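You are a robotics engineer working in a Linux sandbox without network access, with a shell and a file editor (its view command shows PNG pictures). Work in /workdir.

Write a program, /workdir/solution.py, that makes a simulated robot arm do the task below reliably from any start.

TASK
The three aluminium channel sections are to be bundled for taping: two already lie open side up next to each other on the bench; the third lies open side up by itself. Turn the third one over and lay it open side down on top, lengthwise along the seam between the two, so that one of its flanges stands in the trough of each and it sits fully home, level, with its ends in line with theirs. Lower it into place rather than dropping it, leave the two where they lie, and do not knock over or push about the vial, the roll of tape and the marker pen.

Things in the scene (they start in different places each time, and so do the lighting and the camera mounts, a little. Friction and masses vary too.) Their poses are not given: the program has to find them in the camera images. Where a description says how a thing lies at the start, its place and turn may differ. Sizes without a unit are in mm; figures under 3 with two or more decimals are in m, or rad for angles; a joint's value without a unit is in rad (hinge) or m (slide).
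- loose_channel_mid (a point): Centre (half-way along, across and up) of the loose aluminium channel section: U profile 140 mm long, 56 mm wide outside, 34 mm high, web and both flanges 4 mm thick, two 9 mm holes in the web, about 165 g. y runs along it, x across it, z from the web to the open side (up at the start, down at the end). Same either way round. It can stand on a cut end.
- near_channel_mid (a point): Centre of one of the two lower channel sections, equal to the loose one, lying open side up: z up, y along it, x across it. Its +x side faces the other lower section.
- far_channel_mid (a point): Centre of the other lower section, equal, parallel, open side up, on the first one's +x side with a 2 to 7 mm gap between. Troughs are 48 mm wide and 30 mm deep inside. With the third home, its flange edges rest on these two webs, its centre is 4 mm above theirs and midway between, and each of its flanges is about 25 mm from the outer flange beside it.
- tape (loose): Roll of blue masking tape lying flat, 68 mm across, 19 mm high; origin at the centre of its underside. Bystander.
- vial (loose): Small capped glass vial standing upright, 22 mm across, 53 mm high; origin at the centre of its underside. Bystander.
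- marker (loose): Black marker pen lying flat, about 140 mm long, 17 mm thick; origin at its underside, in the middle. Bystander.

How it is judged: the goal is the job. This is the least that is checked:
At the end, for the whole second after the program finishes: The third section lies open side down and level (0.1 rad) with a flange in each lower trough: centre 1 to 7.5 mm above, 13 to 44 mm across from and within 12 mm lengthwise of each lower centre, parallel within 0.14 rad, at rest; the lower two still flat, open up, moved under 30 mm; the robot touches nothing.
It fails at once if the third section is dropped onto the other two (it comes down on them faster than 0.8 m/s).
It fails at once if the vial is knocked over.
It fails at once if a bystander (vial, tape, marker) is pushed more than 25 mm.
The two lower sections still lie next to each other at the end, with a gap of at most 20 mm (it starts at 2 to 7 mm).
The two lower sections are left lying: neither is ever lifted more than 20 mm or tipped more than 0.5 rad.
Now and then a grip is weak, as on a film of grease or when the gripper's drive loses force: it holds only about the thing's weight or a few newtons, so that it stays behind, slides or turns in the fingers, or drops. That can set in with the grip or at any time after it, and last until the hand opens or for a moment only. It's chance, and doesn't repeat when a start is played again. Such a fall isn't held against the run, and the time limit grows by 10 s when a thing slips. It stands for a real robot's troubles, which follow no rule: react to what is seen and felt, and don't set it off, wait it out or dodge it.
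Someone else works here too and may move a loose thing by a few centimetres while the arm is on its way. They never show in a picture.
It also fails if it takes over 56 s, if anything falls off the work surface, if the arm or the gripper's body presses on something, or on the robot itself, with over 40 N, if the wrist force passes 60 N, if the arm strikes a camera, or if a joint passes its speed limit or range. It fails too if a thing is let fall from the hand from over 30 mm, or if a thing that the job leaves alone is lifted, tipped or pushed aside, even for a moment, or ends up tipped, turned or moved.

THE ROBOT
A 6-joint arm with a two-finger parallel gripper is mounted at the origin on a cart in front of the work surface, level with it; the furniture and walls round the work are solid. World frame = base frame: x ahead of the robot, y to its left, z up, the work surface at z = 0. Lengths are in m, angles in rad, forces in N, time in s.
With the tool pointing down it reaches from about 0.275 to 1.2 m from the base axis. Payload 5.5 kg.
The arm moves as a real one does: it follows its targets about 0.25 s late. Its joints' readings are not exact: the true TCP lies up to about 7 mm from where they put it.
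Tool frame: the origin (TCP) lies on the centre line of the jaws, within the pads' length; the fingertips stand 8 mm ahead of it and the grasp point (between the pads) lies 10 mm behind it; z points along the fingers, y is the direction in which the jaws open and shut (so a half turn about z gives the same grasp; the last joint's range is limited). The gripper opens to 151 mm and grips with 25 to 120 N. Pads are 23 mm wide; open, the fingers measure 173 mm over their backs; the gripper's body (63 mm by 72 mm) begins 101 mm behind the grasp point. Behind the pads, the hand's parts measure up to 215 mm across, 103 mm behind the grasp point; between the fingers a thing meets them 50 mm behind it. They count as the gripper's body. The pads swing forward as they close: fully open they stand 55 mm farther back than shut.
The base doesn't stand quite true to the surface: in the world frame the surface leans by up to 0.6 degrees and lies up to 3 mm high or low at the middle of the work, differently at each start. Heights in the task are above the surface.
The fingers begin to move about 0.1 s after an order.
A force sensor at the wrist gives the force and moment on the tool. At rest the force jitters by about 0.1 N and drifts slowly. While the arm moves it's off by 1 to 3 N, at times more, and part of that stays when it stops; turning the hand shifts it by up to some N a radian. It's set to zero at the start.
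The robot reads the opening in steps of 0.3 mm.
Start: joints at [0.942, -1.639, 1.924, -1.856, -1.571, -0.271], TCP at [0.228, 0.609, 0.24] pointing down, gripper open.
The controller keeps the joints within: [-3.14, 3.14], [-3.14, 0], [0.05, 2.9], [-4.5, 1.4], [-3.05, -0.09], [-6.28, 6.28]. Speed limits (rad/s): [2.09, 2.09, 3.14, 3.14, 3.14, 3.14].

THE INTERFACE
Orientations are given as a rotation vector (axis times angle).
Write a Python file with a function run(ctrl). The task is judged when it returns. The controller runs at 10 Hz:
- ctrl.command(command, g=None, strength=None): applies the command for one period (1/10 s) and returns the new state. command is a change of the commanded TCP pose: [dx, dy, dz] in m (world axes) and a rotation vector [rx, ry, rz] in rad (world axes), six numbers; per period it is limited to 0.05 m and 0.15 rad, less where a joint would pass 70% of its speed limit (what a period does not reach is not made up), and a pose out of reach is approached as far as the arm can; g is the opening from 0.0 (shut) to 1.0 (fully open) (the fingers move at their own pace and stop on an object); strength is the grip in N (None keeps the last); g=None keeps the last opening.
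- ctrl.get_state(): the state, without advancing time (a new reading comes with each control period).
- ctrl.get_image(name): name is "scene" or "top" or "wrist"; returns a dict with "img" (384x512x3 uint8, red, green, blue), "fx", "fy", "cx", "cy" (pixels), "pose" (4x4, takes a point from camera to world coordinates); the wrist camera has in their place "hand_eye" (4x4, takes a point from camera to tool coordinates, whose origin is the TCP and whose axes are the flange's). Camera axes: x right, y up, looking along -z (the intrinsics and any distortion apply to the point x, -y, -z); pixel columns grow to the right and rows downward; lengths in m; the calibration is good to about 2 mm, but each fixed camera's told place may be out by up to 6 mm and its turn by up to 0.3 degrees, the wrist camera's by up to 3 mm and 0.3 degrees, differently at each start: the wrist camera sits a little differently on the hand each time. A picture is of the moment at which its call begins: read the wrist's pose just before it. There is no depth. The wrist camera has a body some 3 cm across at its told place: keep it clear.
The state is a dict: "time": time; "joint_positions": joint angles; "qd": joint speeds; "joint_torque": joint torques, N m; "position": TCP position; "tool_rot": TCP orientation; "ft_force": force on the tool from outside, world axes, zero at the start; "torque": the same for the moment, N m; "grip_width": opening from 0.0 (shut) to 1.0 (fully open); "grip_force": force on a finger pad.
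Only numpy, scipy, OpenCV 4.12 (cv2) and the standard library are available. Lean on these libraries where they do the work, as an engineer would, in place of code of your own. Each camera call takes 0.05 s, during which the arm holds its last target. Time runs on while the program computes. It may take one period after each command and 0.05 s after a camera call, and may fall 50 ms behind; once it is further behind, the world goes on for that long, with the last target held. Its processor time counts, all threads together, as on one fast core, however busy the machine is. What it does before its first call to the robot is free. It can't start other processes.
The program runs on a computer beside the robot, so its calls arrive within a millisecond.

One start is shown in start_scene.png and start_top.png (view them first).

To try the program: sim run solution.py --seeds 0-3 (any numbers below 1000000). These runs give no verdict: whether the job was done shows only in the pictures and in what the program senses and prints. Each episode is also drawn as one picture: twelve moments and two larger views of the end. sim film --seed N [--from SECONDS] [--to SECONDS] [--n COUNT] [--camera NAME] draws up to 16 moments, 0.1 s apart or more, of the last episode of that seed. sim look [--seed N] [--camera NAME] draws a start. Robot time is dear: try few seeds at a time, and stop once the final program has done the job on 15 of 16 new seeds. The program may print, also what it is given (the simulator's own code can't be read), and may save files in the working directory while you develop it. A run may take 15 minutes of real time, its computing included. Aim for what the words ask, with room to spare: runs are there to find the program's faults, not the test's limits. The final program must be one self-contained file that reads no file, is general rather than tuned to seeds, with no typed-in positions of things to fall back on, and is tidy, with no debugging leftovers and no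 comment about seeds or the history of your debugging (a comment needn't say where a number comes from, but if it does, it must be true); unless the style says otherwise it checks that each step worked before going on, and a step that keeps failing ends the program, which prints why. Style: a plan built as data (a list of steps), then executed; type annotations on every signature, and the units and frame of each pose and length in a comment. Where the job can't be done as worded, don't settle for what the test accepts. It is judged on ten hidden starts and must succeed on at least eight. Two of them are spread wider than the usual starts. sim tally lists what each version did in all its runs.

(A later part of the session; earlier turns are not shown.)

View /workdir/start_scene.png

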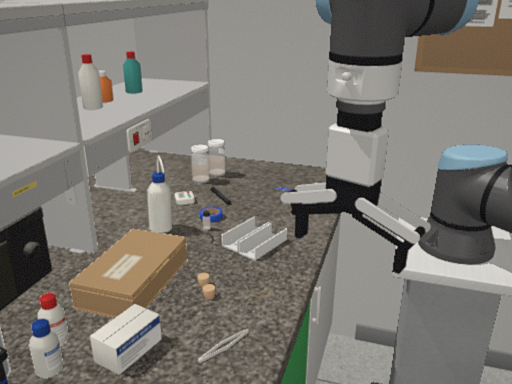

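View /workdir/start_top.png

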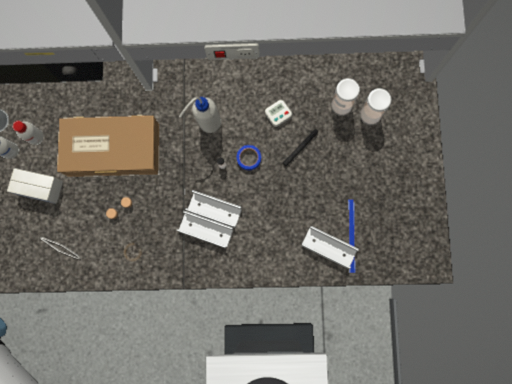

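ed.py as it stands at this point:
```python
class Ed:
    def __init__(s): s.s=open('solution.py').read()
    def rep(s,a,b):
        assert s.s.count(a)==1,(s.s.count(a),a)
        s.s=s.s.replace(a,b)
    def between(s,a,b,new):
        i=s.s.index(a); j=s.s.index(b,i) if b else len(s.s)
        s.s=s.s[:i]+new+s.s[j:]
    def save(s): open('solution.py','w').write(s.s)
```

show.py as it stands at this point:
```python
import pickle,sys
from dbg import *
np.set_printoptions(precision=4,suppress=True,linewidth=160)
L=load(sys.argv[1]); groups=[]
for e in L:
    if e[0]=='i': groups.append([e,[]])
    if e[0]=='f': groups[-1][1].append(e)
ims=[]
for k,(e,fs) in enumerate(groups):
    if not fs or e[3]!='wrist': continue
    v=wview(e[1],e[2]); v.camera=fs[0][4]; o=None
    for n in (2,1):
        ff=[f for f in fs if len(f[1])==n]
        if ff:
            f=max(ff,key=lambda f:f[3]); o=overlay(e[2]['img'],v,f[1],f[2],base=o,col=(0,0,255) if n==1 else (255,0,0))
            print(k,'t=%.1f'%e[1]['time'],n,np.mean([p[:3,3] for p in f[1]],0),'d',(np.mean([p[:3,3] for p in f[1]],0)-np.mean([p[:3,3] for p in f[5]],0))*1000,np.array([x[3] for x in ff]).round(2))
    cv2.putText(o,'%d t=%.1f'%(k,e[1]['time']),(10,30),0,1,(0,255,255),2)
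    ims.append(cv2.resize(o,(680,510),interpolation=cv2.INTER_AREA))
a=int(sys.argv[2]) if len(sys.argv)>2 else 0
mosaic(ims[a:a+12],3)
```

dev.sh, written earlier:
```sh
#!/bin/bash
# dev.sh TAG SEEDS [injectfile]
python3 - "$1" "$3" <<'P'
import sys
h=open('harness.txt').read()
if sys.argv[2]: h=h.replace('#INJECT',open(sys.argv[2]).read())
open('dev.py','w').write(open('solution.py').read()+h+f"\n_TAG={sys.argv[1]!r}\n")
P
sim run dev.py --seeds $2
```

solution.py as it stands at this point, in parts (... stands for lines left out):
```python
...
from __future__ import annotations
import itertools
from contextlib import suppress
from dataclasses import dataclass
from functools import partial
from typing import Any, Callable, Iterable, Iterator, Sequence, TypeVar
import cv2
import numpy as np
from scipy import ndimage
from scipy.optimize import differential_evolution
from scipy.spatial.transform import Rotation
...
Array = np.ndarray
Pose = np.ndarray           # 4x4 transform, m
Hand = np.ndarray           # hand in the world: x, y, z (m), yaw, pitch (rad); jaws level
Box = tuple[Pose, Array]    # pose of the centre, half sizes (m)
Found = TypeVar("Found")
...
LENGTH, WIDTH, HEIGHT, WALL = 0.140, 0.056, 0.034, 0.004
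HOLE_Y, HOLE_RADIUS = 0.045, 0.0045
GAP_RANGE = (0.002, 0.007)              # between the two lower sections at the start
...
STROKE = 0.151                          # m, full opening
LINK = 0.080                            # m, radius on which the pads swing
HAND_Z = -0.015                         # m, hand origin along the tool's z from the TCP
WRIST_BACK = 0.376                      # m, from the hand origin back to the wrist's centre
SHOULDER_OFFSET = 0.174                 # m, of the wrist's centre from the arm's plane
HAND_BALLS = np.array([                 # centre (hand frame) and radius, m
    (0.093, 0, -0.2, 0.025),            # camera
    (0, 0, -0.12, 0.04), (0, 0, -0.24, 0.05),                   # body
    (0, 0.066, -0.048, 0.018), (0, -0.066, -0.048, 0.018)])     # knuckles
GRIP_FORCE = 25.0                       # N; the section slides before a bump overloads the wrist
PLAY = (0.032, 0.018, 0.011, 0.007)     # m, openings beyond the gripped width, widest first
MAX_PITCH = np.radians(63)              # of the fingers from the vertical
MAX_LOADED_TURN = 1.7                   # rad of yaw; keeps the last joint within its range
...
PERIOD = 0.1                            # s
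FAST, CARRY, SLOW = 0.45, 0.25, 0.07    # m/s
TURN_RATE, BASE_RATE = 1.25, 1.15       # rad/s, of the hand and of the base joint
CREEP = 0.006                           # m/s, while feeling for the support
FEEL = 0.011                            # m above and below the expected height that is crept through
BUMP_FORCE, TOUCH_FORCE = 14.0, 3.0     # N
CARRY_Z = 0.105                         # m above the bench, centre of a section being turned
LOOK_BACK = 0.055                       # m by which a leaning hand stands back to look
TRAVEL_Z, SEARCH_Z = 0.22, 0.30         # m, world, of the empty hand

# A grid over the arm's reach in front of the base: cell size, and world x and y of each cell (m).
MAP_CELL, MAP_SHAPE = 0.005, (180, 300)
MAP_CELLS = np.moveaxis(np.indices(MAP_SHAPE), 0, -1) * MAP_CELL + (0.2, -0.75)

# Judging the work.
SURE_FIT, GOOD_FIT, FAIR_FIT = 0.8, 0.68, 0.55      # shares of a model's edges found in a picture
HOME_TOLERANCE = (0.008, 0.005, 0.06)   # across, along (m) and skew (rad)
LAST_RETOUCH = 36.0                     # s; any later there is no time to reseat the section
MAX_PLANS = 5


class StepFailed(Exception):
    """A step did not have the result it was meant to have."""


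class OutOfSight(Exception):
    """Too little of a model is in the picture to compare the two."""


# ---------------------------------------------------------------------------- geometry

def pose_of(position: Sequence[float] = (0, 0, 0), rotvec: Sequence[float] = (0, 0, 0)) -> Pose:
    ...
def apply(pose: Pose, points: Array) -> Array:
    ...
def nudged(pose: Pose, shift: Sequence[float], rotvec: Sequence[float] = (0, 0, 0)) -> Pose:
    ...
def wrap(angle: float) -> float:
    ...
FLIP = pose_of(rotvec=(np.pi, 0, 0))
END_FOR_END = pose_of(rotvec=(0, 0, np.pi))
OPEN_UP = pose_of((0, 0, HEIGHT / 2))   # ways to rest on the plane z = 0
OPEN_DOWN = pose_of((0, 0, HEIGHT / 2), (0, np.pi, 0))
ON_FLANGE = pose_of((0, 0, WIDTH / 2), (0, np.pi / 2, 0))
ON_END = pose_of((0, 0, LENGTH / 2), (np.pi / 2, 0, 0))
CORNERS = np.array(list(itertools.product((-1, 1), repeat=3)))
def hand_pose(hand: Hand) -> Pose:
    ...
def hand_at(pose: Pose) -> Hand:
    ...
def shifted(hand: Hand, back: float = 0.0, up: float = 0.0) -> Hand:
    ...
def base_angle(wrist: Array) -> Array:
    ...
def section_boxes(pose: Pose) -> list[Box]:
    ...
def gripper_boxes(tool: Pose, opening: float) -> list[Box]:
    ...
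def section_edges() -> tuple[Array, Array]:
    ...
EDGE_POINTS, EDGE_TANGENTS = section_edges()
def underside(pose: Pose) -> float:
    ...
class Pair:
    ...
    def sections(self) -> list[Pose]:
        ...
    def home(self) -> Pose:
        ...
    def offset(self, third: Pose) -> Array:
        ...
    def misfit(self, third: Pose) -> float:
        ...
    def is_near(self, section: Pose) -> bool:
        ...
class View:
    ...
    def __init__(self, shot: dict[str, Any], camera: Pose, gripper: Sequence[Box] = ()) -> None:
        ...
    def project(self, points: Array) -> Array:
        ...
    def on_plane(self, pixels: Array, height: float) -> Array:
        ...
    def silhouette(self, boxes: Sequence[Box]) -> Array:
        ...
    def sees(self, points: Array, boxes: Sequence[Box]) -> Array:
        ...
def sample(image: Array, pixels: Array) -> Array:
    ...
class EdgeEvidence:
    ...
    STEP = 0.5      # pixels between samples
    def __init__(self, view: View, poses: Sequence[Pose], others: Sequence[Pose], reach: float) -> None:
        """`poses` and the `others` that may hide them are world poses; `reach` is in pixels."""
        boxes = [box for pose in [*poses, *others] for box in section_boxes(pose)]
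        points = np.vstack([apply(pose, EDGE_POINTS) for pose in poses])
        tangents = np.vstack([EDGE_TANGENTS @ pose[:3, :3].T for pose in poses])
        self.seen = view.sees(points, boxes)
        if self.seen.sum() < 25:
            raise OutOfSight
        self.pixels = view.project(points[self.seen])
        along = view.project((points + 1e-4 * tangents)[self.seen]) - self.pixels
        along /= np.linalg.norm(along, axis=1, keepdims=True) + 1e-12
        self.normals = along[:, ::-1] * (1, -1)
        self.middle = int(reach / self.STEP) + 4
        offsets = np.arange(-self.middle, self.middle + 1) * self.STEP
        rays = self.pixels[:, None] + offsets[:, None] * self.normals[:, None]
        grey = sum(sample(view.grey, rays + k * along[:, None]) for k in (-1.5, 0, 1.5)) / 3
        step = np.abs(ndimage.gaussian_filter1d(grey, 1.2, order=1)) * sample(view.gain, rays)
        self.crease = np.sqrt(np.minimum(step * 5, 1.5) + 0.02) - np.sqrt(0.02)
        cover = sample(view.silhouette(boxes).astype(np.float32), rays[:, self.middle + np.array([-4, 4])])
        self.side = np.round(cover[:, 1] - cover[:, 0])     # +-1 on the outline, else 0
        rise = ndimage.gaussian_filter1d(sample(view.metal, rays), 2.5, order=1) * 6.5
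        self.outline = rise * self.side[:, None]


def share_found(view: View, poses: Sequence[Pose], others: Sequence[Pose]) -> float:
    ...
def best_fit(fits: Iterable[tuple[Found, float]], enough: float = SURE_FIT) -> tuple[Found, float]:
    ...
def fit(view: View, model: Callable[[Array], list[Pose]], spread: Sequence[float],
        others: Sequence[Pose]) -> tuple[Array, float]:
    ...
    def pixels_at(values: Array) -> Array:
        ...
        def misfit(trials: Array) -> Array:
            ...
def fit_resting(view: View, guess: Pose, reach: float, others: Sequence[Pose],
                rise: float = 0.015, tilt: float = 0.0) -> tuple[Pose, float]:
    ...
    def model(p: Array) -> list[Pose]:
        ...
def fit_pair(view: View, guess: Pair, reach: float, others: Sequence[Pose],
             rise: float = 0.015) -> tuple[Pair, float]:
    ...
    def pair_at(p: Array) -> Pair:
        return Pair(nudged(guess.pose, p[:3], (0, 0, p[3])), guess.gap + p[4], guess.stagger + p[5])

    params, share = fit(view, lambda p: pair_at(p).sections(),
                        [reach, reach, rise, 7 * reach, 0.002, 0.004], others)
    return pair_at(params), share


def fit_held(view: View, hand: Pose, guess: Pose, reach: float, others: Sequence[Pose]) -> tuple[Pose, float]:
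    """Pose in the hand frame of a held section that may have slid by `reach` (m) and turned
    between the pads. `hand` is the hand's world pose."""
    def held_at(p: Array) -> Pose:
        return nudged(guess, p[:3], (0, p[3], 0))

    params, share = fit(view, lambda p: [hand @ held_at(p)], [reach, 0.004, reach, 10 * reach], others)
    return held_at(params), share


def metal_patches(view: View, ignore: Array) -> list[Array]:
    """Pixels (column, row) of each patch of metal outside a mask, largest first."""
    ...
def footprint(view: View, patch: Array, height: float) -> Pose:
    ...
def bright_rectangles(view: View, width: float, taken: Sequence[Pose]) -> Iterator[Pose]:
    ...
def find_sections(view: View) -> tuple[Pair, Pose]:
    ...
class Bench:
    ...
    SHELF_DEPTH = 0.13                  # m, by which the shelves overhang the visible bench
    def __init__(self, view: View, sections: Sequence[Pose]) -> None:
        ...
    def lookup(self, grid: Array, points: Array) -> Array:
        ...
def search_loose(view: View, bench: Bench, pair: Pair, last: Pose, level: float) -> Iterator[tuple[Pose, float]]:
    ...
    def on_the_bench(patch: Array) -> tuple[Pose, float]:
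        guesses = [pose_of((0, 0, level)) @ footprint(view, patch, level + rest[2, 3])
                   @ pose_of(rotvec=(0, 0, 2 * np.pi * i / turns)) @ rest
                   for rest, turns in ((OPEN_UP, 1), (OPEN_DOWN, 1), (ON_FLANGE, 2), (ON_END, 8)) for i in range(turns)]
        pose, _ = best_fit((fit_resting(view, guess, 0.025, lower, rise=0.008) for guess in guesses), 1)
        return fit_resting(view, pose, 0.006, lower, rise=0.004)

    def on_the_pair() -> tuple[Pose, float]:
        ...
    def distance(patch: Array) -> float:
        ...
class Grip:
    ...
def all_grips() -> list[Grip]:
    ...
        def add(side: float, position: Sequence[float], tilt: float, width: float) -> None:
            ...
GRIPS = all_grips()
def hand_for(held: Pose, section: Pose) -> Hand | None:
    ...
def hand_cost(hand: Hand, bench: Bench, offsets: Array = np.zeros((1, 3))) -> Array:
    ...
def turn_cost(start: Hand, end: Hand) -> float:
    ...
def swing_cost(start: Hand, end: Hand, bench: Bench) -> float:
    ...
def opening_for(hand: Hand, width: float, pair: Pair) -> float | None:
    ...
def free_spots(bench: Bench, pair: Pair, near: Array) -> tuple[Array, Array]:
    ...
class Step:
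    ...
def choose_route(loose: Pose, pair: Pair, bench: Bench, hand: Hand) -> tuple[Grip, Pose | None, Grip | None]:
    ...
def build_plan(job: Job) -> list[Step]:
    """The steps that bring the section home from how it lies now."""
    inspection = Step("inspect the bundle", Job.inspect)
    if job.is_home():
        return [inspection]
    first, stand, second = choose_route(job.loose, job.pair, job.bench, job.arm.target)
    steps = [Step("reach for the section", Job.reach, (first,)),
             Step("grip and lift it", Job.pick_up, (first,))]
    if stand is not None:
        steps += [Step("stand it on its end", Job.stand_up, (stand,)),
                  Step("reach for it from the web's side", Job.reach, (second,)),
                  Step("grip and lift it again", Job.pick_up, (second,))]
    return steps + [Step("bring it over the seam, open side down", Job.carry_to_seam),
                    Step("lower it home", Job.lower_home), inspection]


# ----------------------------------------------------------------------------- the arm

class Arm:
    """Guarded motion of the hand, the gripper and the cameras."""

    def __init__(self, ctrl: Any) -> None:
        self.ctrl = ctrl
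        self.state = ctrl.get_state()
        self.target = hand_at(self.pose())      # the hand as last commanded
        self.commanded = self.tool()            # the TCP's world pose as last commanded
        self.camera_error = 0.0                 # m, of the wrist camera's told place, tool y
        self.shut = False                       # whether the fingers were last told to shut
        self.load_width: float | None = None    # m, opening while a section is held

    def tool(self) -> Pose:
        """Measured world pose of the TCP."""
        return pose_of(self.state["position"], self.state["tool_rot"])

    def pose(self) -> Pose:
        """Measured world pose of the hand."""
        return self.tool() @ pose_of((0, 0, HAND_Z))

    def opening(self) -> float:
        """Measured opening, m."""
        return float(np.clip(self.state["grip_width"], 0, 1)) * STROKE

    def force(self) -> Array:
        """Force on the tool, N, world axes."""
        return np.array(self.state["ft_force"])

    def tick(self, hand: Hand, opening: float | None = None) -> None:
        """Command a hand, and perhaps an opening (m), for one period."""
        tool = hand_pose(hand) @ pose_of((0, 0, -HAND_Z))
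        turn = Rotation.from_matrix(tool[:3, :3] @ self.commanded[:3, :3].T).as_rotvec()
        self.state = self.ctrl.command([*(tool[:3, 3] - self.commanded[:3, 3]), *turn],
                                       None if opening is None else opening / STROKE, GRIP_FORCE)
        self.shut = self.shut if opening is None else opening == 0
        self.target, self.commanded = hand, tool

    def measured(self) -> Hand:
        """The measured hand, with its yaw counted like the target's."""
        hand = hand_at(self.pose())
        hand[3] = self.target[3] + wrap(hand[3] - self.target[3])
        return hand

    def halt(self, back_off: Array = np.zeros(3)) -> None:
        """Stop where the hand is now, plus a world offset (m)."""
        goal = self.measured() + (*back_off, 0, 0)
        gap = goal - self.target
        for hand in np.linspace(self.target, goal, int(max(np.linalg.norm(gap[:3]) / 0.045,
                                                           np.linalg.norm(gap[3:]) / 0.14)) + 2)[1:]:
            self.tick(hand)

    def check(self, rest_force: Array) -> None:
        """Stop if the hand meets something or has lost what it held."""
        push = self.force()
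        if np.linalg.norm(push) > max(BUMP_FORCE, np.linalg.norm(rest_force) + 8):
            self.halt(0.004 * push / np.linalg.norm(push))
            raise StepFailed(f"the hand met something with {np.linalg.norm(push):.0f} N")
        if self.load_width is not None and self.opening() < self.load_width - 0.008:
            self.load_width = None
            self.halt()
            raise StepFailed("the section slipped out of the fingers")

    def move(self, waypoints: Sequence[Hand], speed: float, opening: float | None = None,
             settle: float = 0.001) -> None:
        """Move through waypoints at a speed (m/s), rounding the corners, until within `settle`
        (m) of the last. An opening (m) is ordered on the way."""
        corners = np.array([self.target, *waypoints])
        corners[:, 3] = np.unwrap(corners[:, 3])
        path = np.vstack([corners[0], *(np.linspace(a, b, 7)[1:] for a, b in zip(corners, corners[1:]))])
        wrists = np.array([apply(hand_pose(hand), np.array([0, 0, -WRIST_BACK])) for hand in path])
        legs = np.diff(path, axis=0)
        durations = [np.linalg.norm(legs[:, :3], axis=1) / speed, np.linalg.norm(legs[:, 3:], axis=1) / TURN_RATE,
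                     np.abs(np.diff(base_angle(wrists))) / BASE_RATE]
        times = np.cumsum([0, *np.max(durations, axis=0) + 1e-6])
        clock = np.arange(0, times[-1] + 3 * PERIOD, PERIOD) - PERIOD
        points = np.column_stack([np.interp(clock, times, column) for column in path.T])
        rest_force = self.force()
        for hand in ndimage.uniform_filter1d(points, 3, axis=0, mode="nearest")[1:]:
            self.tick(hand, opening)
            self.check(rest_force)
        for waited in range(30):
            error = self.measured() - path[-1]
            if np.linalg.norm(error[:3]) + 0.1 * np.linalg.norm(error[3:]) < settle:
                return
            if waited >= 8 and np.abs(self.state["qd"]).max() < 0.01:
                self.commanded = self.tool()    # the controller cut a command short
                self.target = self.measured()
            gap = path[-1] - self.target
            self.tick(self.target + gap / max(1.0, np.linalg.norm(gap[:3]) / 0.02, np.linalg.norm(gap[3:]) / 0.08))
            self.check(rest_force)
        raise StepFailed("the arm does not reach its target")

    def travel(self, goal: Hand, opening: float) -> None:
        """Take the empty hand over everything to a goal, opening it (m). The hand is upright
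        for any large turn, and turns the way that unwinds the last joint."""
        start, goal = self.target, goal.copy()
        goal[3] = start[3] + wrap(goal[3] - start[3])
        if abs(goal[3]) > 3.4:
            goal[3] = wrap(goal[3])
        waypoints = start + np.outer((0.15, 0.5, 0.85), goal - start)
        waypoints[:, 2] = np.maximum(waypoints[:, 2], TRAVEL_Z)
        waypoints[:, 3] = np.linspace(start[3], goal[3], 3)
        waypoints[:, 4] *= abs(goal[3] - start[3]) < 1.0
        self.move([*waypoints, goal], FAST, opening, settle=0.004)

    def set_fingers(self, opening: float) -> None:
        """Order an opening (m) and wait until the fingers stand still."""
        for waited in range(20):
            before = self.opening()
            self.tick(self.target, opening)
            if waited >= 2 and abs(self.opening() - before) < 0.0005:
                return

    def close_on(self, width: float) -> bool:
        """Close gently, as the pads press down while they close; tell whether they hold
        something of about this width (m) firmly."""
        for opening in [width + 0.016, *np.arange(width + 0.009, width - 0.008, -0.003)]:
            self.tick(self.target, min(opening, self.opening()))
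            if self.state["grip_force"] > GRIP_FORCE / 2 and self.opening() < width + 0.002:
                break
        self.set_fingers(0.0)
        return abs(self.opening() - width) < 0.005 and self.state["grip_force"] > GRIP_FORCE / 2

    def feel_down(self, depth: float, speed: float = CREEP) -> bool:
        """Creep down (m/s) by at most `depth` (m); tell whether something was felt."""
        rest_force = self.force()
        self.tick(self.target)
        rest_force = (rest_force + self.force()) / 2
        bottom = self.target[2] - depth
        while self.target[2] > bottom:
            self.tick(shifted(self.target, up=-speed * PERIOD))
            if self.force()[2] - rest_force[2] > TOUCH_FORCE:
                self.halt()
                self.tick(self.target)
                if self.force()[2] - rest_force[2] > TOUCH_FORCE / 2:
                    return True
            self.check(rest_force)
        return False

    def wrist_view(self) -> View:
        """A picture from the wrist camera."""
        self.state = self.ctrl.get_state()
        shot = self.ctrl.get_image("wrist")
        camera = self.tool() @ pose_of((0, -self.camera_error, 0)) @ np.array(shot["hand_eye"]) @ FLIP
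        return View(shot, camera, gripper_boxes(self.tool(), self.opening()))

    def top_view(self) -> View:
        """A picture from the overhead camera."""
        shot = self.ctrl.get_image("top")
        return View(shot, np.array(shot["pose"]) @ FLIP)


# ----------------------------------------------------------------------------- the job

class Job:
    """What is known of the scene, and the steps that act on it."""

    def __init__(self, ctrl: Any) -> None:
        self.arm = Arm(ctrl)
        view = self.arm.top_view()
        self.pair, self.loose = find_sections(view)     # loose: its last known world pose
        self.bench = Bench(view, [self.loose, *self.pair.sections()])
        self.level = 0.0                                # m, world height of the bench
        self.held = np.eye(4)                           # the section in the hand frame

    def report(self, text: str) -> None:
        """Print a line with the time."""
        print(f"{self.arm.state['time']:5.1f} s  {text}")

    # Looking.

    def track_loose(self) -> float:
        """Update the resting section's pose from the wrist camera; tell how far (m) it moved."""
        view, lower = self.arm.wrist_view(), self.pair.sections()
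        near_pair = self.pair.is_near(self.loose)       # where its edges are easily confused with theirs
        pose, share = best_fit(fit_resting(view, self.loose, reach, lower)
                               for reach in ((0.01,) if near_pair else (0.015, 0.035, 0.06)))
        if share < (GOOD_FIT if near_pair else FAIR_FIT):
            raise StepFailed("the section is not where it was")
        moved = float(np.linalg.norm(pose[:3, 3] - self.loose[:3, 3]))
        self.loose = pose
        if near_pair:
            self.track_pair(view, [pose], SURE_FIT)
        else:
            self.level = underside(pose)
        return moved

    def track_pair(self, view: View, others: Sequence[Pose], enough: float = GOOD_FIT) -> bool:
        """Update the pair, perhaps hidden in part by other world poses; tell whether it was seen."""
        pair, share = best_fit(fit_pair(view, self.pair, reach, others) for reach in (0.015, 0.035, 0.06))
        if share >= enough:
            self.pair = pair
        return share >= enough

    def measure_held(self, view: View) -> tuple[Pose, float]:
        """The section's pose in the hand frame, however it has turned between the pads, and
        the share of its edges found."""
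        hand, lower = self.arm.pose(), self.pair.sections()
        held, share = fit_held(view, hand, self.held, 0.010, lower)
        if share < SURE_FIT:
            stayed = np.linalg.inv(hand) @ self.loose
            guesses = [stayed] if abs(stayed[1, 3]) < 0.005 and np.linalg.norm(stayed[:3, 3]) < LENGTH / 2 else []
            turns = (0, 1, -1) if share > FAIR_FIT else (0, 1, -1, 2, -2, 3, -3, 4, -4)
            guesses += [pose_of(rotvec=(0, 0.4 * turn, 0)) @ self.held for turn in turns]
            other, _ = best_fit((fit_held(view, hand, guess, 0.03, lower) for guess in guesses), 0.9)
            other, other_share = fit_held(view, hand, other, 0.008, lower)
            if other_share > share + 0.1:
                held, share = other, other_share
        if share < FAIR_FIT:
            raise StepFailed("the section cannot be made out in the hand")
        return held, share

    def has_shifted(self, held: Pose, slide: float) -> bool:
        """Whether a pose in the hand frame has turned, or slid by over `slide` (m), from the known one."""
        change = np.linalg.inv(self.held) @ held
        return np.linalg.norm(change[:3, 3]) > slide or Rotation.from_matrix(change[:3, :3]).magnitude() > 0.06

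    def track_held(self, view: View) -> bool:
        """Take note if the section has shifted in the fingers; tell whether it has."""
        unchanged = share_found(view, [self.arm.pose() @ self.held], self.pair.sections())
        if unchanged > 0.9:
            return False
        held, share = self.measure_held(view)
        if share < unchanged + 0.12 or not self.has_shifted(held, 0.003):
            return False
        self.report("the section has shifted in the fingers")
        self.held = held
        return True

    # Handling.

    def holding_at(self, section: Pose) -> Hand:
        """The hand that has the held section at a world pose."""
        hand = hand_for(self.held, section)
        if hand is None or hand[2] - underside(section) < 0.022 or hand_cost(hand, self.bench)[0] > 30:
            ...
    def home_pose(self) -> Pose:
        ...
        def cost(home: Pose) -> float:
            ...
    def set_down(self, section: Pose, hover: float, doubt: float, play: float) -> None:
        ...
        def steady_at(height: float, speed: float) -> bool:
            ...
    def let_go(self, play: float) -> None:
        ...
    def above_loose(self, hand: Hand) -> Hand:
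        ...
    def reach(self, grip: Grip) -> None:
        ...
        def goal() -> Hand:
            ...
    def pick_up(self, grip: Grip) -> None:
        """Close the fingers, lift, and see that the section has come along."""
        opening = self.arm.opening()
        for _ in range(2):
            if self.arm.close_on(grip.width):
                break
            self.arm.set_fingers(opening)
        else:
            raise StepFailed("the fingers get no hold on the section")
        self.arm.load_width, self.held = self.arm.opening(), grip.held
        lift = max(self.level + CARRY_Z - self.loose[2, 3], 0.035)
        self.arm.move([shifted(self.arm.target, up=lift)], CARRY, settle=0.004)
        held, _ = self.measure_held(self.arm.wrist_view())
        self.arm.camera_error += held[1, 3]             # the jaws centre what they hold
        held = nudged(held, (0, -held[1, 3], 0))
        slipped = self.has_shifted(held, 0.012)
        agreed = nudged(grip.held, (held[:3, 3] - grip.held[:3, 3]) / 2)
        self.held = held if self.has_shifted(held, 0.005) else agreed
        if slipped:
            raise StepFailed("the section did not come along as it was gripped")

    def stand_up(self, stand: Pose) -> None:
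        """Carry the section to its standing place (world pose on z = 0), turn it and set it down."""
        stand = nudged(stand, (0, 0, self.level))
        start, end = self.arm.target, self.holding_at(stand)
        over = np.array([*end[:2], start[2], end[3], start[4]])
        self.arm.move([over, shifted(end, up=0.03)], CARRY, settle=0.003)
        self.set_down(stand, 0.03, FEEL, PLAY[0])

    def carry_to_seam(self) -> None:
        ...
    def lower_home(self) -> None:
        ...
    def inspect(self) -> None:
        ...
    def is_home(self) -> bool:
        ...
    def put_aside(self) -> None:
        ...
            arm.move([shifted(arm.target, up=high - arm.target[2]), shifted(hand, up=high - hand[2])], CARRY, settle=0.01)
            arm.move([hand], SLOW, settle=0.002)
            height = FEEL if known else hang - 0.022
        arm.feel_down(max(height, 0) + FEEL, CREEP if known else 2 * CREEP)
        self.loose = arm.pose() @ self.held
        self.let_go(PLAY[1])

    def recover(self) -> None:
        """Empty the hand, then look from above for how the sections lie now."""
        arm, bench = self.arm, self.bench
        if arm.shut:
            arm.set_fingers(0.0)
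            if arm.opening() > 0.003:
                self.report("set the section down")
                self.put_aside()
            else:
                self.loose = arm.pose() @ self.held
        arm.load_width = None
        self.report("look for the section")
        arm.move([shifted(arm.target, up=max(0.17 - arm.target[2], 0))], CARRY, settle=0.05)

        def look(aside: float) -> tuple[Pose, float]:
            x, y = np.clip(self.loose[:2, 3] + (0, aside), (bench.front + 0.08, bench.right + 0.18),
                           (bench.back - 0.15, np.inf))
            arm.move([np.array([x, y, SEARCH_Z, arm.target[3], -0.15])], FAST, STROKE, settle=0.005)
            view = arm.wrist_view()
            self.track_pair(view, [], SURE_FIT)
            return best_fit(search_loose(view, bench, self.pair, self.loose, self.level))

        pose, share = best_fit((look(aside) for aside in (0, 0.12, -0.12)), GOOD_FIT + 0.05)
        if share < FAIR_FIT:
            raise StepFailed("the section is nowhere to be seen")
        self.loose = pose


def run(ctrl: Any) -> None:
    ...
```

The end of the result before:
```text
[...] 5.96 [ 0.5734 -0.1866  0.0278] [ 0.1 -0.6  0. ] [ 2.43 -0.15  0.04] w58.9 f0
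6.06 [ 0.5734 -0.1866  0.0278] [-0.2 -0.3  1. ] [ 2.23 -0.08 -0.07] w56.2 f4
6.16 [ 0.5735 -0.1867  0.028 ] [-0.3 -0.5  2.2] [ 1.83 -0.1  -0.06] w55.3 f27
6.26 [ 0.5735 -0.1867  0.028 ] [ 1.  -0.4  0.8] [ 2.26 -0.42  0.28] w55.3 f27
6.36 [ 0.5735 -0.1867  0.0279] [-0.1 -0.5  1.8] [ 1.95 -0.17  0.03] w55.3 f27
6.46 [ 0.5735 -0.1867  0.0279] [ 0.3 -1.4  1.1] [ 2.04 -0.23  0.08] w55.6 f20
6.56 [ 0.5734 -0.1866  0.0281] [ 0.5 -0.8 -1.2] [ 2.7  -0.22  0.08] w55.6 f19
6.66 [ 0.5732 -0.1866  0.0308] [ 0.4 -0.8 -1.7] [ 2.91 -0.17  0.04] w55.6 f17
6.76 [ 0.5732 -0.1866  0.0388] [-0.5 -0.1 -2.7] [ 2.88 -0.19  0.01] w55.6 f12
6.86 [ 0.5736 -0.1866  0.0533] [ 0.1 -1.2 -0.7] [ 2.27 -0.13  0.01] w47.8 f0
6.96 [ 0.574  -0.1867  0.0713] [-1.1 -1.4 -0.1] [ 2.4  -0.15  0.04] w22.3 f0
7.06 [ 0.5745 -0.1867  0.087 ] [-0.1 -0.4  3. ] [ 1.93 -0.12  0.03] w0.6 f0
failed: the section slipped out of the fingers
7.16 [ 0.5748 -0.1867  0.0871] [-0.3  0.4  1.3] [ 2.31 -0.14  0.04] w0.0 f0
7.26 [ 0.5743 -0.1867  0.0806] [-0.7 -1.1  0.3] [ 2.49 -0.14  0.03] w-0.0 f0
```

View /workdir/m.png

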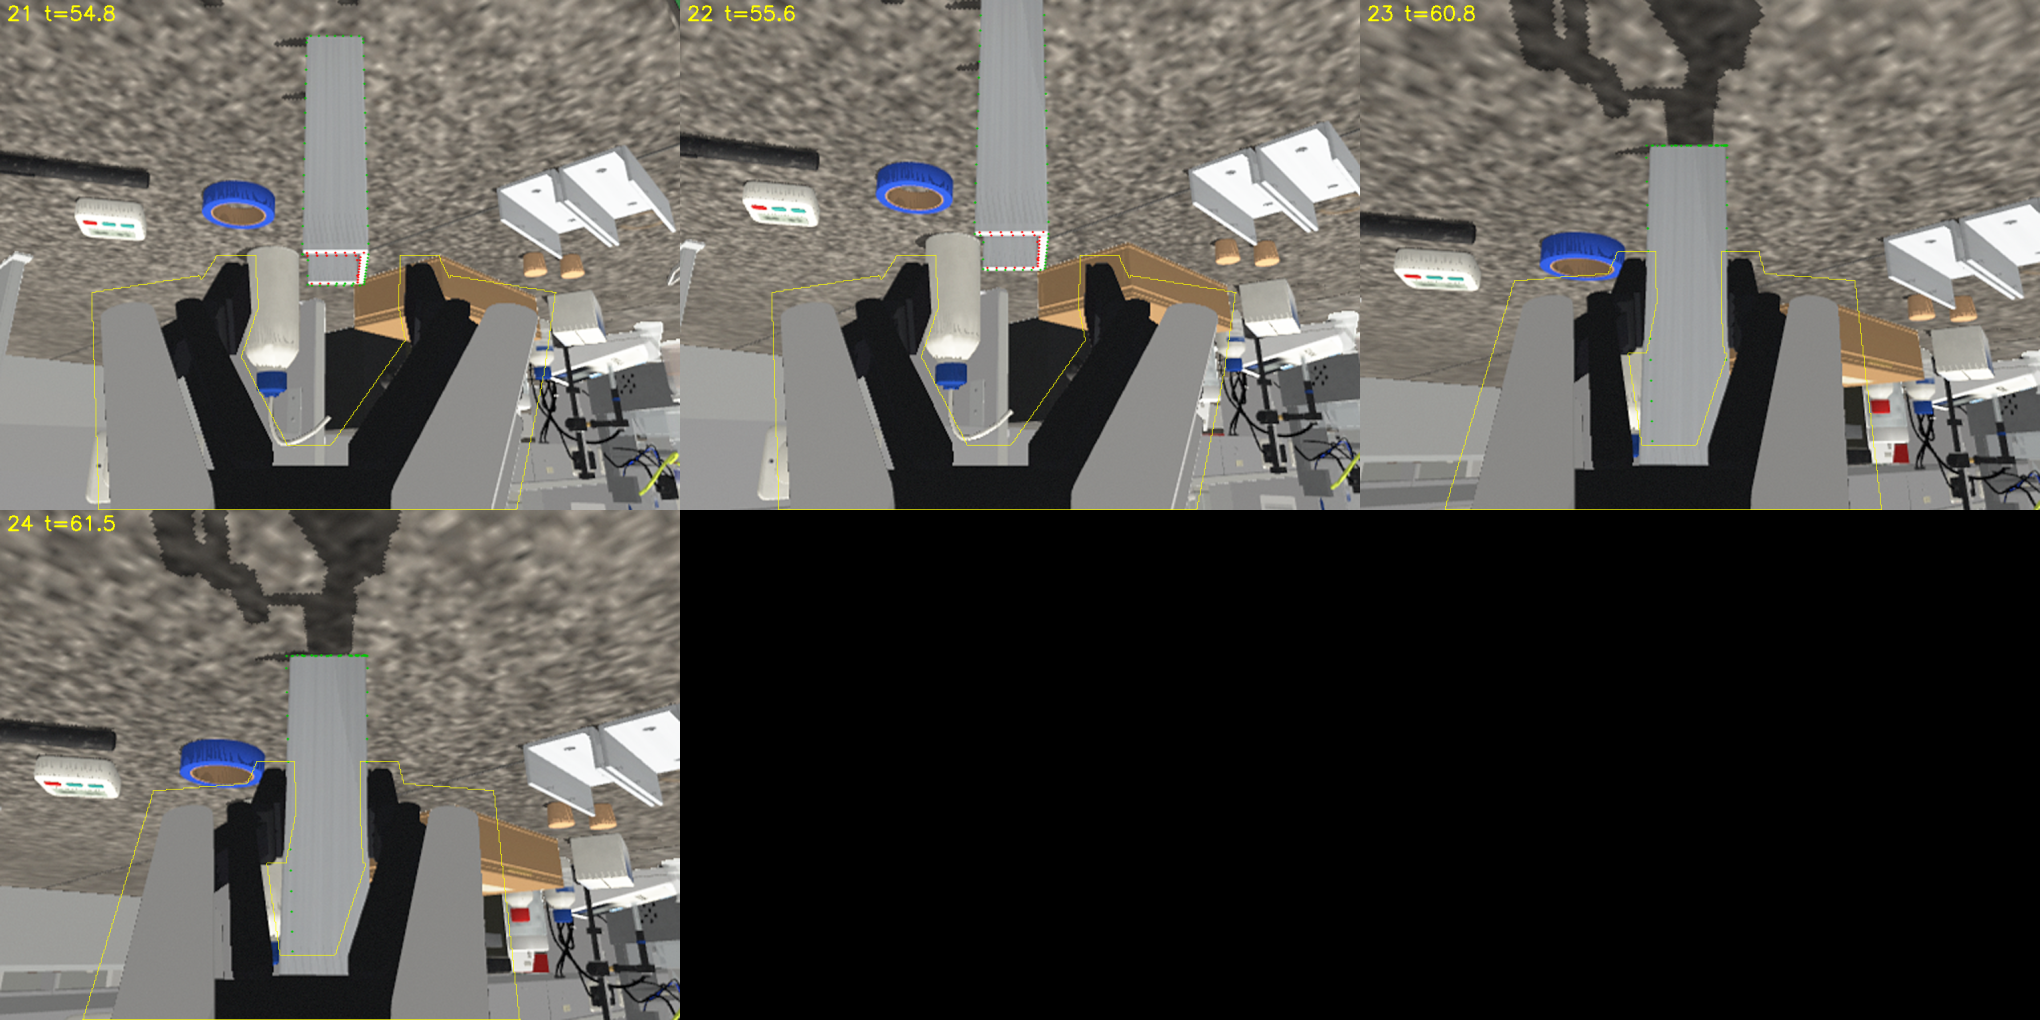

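```bash
cd /workdir; python3 - <<'E'
from ed import Ed
e=Ed()
e.rep("self.seen.sum() < 25","self.seen.sum() < 14")
e.rep('''class OutOfSight(''','''class WrongWayUp(StepFailed):
    """The section has been found to lie the other way up than the plan assumes."""


class OutOfSight(''')
e.rep('''        pose, _ = best_fit((fit_resting(view, guess, 0.025, lower, rise=0.008) for guess in guesses), 1)
        return fit_resting(view, pose, 0.006, lower, rise=0.004)
''','''        return best_fit((fit_resting(view, guess, 0.025, lower, rise=0.004) for guess in guesses), 1)
''')
e.rep('''    def track_loose(self) -> float:
        """Update the resting section's pose from the wrist camera; tell how far (m) it moved."""''','''    def track_loose(self) -> float:
        """Update the resting section's pose from the wrist camera; tell how far (m) it moved."""''')
e.rep('''        if share < (GOOD_FIT if near_pair else FAIR_FIT):''','''        if share < 0.95 and abs(pose[2, 2]) > 0.9:      # from afar, its two faces look alike
            flipped, flipped_share = fit_resting(view, pose @ FLIP, 0.012, lower, rise=0.006)
            if flipped_share > max(share + 0.04, SURE_FIT):
                self.loose = flipped
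                raise WrongWayUp("the section lies the other way up")
        if share < (GOOD_FIT if near_pair else FAIR_FIT):''')
e.rep('''def fit_held(view: View, hand: Pose, guess: Pose, reach: float, others: Sequence[Pose]) -> tuple[Pose, float]:
    """Pose in the hand frame of a held section that may have slid by `reach` (m) and turned
    between the pads. `hand` is the hand's world pose."""''','''def fit_held(view: View, hand: Pose, guess: Pose, reach: float, turn: float,
             others: Sequence[Pose]) -> tuple[Pose, float]:
    """Pose in the hand frame of a held section that may have slid by `reach` (m) and turned by
    `turn` (rad) between the pads. `hand` is the hand's world pose."""''')
e.rep("[reach, 0.004, reach, 10 * reach]","[reach, 0.004, reach, turn]")
e.rep("self.held, 0.010, lower)","self.held, 0.01, 0.1, lower)")
e.rep("guess, 0.03, lower)","guess, 0.03, 0.3, lower)")
e.rep("other, 0.008, lower)","other, 0.008, 0.08, lower)")
e.between("    def has_shifted(","    # Handling.",'''    def track_held(self, view: View) -> bool:
        """Take note if the section has clearly shifted in the fingers; tell whether it has."""
        unchanged = share_found(view, [self.arm.pose() @ self.held], self.pair.sections())
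        if unchanged > 0.9:
            return False
        held, share = self.measure_held(view)
        if share < unchanged + 0.12 or not differ(self.held, held, 0.003, 0.05):
            return False
        self.report("the section has shifted in the fingers")
        self.held = held
        return True

''')
e.rep('''def wrap(''','''def differ(one: Pose, other: Pose, shift: float, turn: float) -> bool:
    """Whether two poses are more than a shift (m) or a turn (rad) apart."""
    change = np.linalg.inv(one) @ other
    return np.linalg.norm(change[:3, 3]) > shift or Rotation.from_matrix(change[:3, :3]).magnitude() > turn


def wrap(''')
e.between("        self.arm.load_width, self.held = self.arm.opening(), grip.held","    def stand_up(",'''        self.arm.load_width, self.held = self.arm.opening(), grip.held
        lift = max(self.level + CARRY_Z - self.loose[2, 3], 0.035)
        self.arm.move([shifted(self.arm.target, up=lift)], CARRY, settle=0.004)
        view = self.arm.wrist_view()
        held, share = fit_held(view, self.arm.pose(), grip.held, 0.002, 0.005, self.pair.sections())
        if share > GOOD_FIT:
            self.held = held
        self.track_held(view)
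        if differ(grip.held, self.held, 0.015, 0.15):
            raise StepFailed("the section did not come along as it was gripped")
        self.arm.camera_error += self.held[1, 3]        # the jaws centre what they hold
        self.held = nudged(self.held, (0, -self.held[1, 3], 0))

''')
e.rep('''self.state["grip_force"] > GRIP_FORCE / 2

''','''self.state["grip_force"] > 0.8 * GRIP_FORCE

''')
e.rep('''            self.load_width = None
            self.halt()
''','''            self.load_width = None
            self.halt(np.array([0, 0, 0.02]))
''')
e.between("    def recover(",None,'''    def empty_hand(self) -> None:
        """Set down whatever is still between the fingers."""
        if self.arm.shut:
            self.arm.set_fingers(0.0)
            if self.arm.opening() > 0.003:
                self.put_aside()
            else:
                self.loose = self.arm.pose() @ self.held    # it fell from about here
        self.arm.load_width = None

    def search(self) -> None:
        """Find how the sections lie now: aslant if there is room, as the two faces of a section
        look alike from straight above; failing that from above, here and to either side."""
        arm, bench = self.arm, self.bench
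        arm.move([shifted(arm.target, up=max(0.17 - arm.target[2], 0))], CARRY, settle=0.05)
        last, yaw = self.loose[:2, 3], arm.target[3]
        aslant = [shifted(np.array([*last, 0.25, yaw, 0.3]), back=0.09),
                  shifted(np.array([*last, 0.22, yaw, -0.7]), back=0.16)]
        limits = (bench.front + 0.08, bench.right + 0.18), (bench.back - 0.15, np.inf)
        above = [np.array([*np.clip(last + (0, aside), *limits), 0.3, yaw, 0.0]) for aside in (0, 0.14, -0.14)]

        def look_from(hand: Hand) -> tuple[Pose, float]:
            arm.move([hand], FAST, STROKE, settle=0.005)
            view = arm.wrist_view()
            self.track_pair(view, [], SURE_FIT)
            return best_fit(search_loose(view, bench, self.pair, self.loose, self.level))

        hands = [hand for hand in aslant if hand_cost(hand, bench)[0] < 2][:1] + above
        pose, share = best_fit(map(look_from, hands), GOOD_FIT + 0.05)
        if share < FAIR_FIT:
            raise StepFailed("the section is nowhere to be seen")
        self.loose = pose


def run(ctrl: Any) -> None:
    """Plan and execute; after a failed step, recover and plan afresh."""
    try:
        job = Job(ctrl)
    except StepFailed as failure:
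        print(f"Giving up: {failure}.")
        return
    recovery: list[Step] = []
    for _ in range(MAX_PLANS):
        try:
            job.execute(recovery)
            job.execute(build_plan(job))
            job.report("done")
            return
        except StepFailed as failure:
            job.report(f"failed: {failure}")
            recovery = [] if isinstance(failure, WrongWayUp) else [Step("empty the hand", Job.empty_hand),
                                                                   Step("look for the section", Job.search)]
    print(f"Giving up after {MAX_PLANS} attempts.")
''')
e.rep('''    # Looking.
''','''    def execute(self, steps: Sequence[Step]) -> None:
        """Carry out steps in order; one that fails raises StepFailed."""
        for step in steps:
            self.report(step.name)
            step.action(self, *step.arguments)

    # Looking.
''')
e.rep("TRAVEL_Z, SEARCH_Z = 0.22, 0.30         # m, world, of the empty hand","TRAVEL_Z = 0.22                         # m, world, of the empty hand")
e.save()
E
mk(){ cat > inj_$1.txt <<E
def _inject(s,g,f):
    if not s.fired and s.step.startswith("$2") and s.n==$3: s.fired=True; s.ov=$4+1; print('INJECT')
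    if s.ov:
        s.ov-=1
        if g: s.ov=0; return g,f
        return ($5/151 if s.ov else 0.0),f
    return g,f
E
}
mk L "grip and lift it" 12 3 64; mk M "bring it" 17 3 64
./dev.sh L 18,19 inj_L.txt; ./dev.sh M 20,21 inj_M.txt; ./dev.sh K 22 inj_K.txt; ./dev.sh C 23 inj_C.txt; for f in data/L_* data/M_* data/K_* data/C_*; do [ $f -nt solution.py ] && { echo $f; python3 show.py $f | awk 'NF>19'; }; done
```

```text
seed 18: ran (42.28 s, 1.32 s of it while the program computed)
  peaks (forces smoothed over 0.04 s; joint_speed as a share of its limit): {'wrist_N': 23.08, 'joint_speed': 0.51}; upsets: ['loose_channel was moved 35 mm at 2.3 s']
  printed:
    log 2447
      0.0 s  reach for the section
      5.3 s  grip and lift it
    INJECT
      7.2 s  failed: the section slipped out of the fingers
      7.2 s  empty the hand
      7.5 s  look for the section
      9.1 s  reach for the section
     13.4 s  grip and lift it
     16.8 s  stand it on its end
     23.8 s  touched down -3.5 mm from the expected height
     25.0 s  reach for it from the web's side
     29.6 s  grip and lift it again
     31.3 s  bring it over the seam, open side down
     34.8 s  lower it home
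     39.1 s  touched down +1.9 mm from the expected height
     39.9 s  inspect the bundle
     40.8 s  off home by +0.9 mm across, +0.7 mm along and +0.023 rad; the gap is 2.6 mm
     40.8 s  done
seed 19: ran (43.49 s, 1.99 s of it while the program computed)
  peaks (forces smoothed over 0.04 s; joint_speed as a share of its limit): {'wrist_N': 16.27, 'joint_speed': 0.51}
  printed:
    log 6541
      0.0 s  reach for the section
      5.2 s  grip and lift it
    INJECT
      7.1 s  failed: the section slipped out of the fingers
      7.1 s  empty the hand
      7.4 s  look for the section
     10.9 s  reach for the section
     15.5 s  grip and lift it
     17.4 s  stand it on its end
     23.3 s  touched down -0.8 mm from the expected height
     24.5 s  reach for it from the web's side
     29.1 s  grip and lift it again
     32.3 s  bring it over the seam, open side down
     36.0 s  lower it home
     40.3 s  touched down -0.0 mm from the expected height
     41.1 s  inspect the bundle
     42.0 s  off home by +0.8 mm across, +0.2 mm along and +0.000 rad; the gap is 6.1 mm
     42.0 s  done
seed 18 drawn, picture: /workdir/pics/film_33_18.png
seed 19 drawn, picture: /workdir/pics/film_33_19.png
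2 run
seed 20: ran (42.44 s, 1.39 s of it while the program computed)
  peaks (forces smoothed over 0.04 s; joint_speed as a share of its limit): {'wrist_N': 22.43, 'joint_speed': 0.54}; upsets: ['loose_channel was moved 26 mm at 2.2 s']
  printed:
    log 1190
      0.0 s  reach for the section
      5.5 s  grip and lift it
      7.4 s  stand it on its end
     14.4 s  touched down -0.6 mm from the expected height
     15.6 s  reach for it from the web's side
     20.2 s  grip and lift it again
     21.9 s  bring it over the seam, open side down
    INJECT
     24.5 s  failed: the section slipped out of the fingers
     24.5 s  empty the hand
     24.8 s  look for the section
     26.6 s  reach for the section
     30.9 s  grip and lift it
     32.8 s  bring it over the seam, open side down
     35.0 s  lower it home
     39.2 s  touched down +1.4 mm from the expected height
     40.0 s  inspect the bundle
     40.9 s  off home by +0.2 mm across, -0.1 mm along and +0.004 rad; the gap is 4.2 mm
     40.9 s  done
seed 21: ran (42.72 s, 0.87 s of it while the program computed)
  peaks (forces smoothed over 0.04 s; joint_speed as a share of its limit): {'wrist_N': 12.03, 'joint_speed': 0.55}
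  printed:
    log 4059
      0.0 s  reach for the section
      6.8 s  grip and lift it
      8.7 s  stand it on its end
     13.9 s  touched down +2.7 mm from the expected height
     15.1 s  reach for it from the web's side
     19.7 s  grip and lift it again
     21.4 s  bring it over the seam, open side down
    INJECT
     24.0 s  failed: the section slipped out of the fingers
     24.0 s  empty the hand
     24.3 s  look for the section
     26.1 s  reach for the section
     30.6 s  grip and lift it
     32.5 s  bring it over the seam, open side down
     34.9 s  lower it home
     39.5 s  touched down -1.4 mm from the expected height
     40.3 s  inspect the bundle
     41.2 s  off home by +0.4 mm across, +0.3 mm along and -0.000 rad; the gap is 5.0 mm
     41.2 s  done
seed 20 drawn, picture: /workdir/pics/film_35_20.png
seed 21 drawn, picture: /workdir/pics/film_35_21.png
2 run
seed 22: stopped at 56.00 s: out of time (56.0 s, 2.26 s of it while the program computed)
  peaks (forces smoothed over 0.04 s; joint_speed as a share of its limit): {'wrist_N': 16.9, 'joint_speed': 0.56}
  printed:
    log 0783
      0.0 s  reach for the section
      5.1 s  grip and lift it
      7.0 s  stand it on its end
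    INJECT flange 0.7638400087980606
     13.4 s  touched down -2.1 mm from the expected height
     27.8 s  touched down -0.7 mm from the expected height
     28.7 s  failed: injected
     28.7 s  empty the hand
     28.7 s  look for the section
     30.7 s  reach for the section
     35.1 s  grip and lift it
     37.0 s  stand it on its end
     40.7 s  failed: the section cannot be made out in the hand
     40.7 s  empty the hand
     47.5 s  look for the section
     49.5 s  reach for the section
     55.4 s  grip and lift it
seed 22 drawn, picture: /workdir/pics/film_36_22.png
1 run
seed 23: ran (45.36 s, 1.91 s of it while the program computed)
  peaks (forces smoothed over 0.04 s; joint_speed as a share of its limit): {'wrist_N': 17.14, 'joint_speed': 0.55}; upsets: ['loose_channel was moved 27 mm at 1.4 s']
  printed:
    log 1352
      0.0 s  reach for the section
      4.8 s  grip and lift it
      6.7 s  stand it on its end
     12.8 s  touched down -2.5 mm from the expected height
     14.0 s  reach for it from the web's side
     19.0 s  grip and lift it again
     20.7 s  bring it over the seam, open side down
     24.6 s  lower it home
    INJECT
     25.8 s  failed: the section slipped out of the fingers
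     25.8 s  empty the hand
     26.1 s  look for the section
     27.9 s  reach for the section
     34.5 s  grip and lift it
     36.4 s  bring it over the seam, open side down
     37.9 s  lower it home
     39.0 s  the section has shifted in the fingers
     42.1 s  touched down +6.8 mm from the expected height
     43.0 s  inspect the bundle
     43.9 s  off home by +0.8 mm across, -6.3 mm along and -0.013 rad; the gap is 4.1 mm
     43.9 s  done
seed 23 drawn, picture: /workdir/pics/film_37_23.png
1 run
data/L_2447.pkl
3 t=9.1 1 [ 0.5763 -0.1732  0.0289] d [0.5002 6.0256 3.4983] [0.99 0.57 0.44 0.43 0.34 0.17 0.44 0.16 0.27 0.23 0.4  0.16]
data/L_6541.pkl
3 t=8.9 1 [ 0.5119 -0.1465  0.0228] d [10.1401 10.9499  2.8535] [0.66 0.57 0.5  0.33 0.3  0.19 0.29 0.35 0.37 0.46 0.38 0.32 0.   0.   0.   0.01 0.   0.   0.   0.   0.   0.01 0.   0.   0.   0.   0.  ]
4 t=10.9 1 [ 0.5153 -0.1398  0.0245] d [18.9836 23.8202  4.586 ] [0.94 0.43 0.55 0.68 0.45 0.26 0.24 0.19 0.37 0.29 0.21 0.2 ]
data/M_1190.pkl
data/M_4059.pkl
10 t=26.1 1 [0.4579 0.2054 0.0232] d [-0.6302 -6.0785  2.2657] [0.52 0.99 0.41 0.38 0.17 0.15 0.24 0.11 0.12 0.11 0.2  0.08]
data/K_0783.pkl
11 t=30.7 1 [0.5235 0.0021 0.034 ] d [-5.8264  5.9737  2.7017] [0.18 0.18 0.97 0.94 0.12 0.11 0.6  0.08 0.08 0.15 0.68 0.14]
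15 t=40.7 1 [0.531  0.0075 0.096 ] d [13.2278 11.127  11.3458] [0.55 0.53 0.55 0.47 0.41 0.55 0.25 0.45 0.32 0.25 0.52]
data/C_1352.pkl
```

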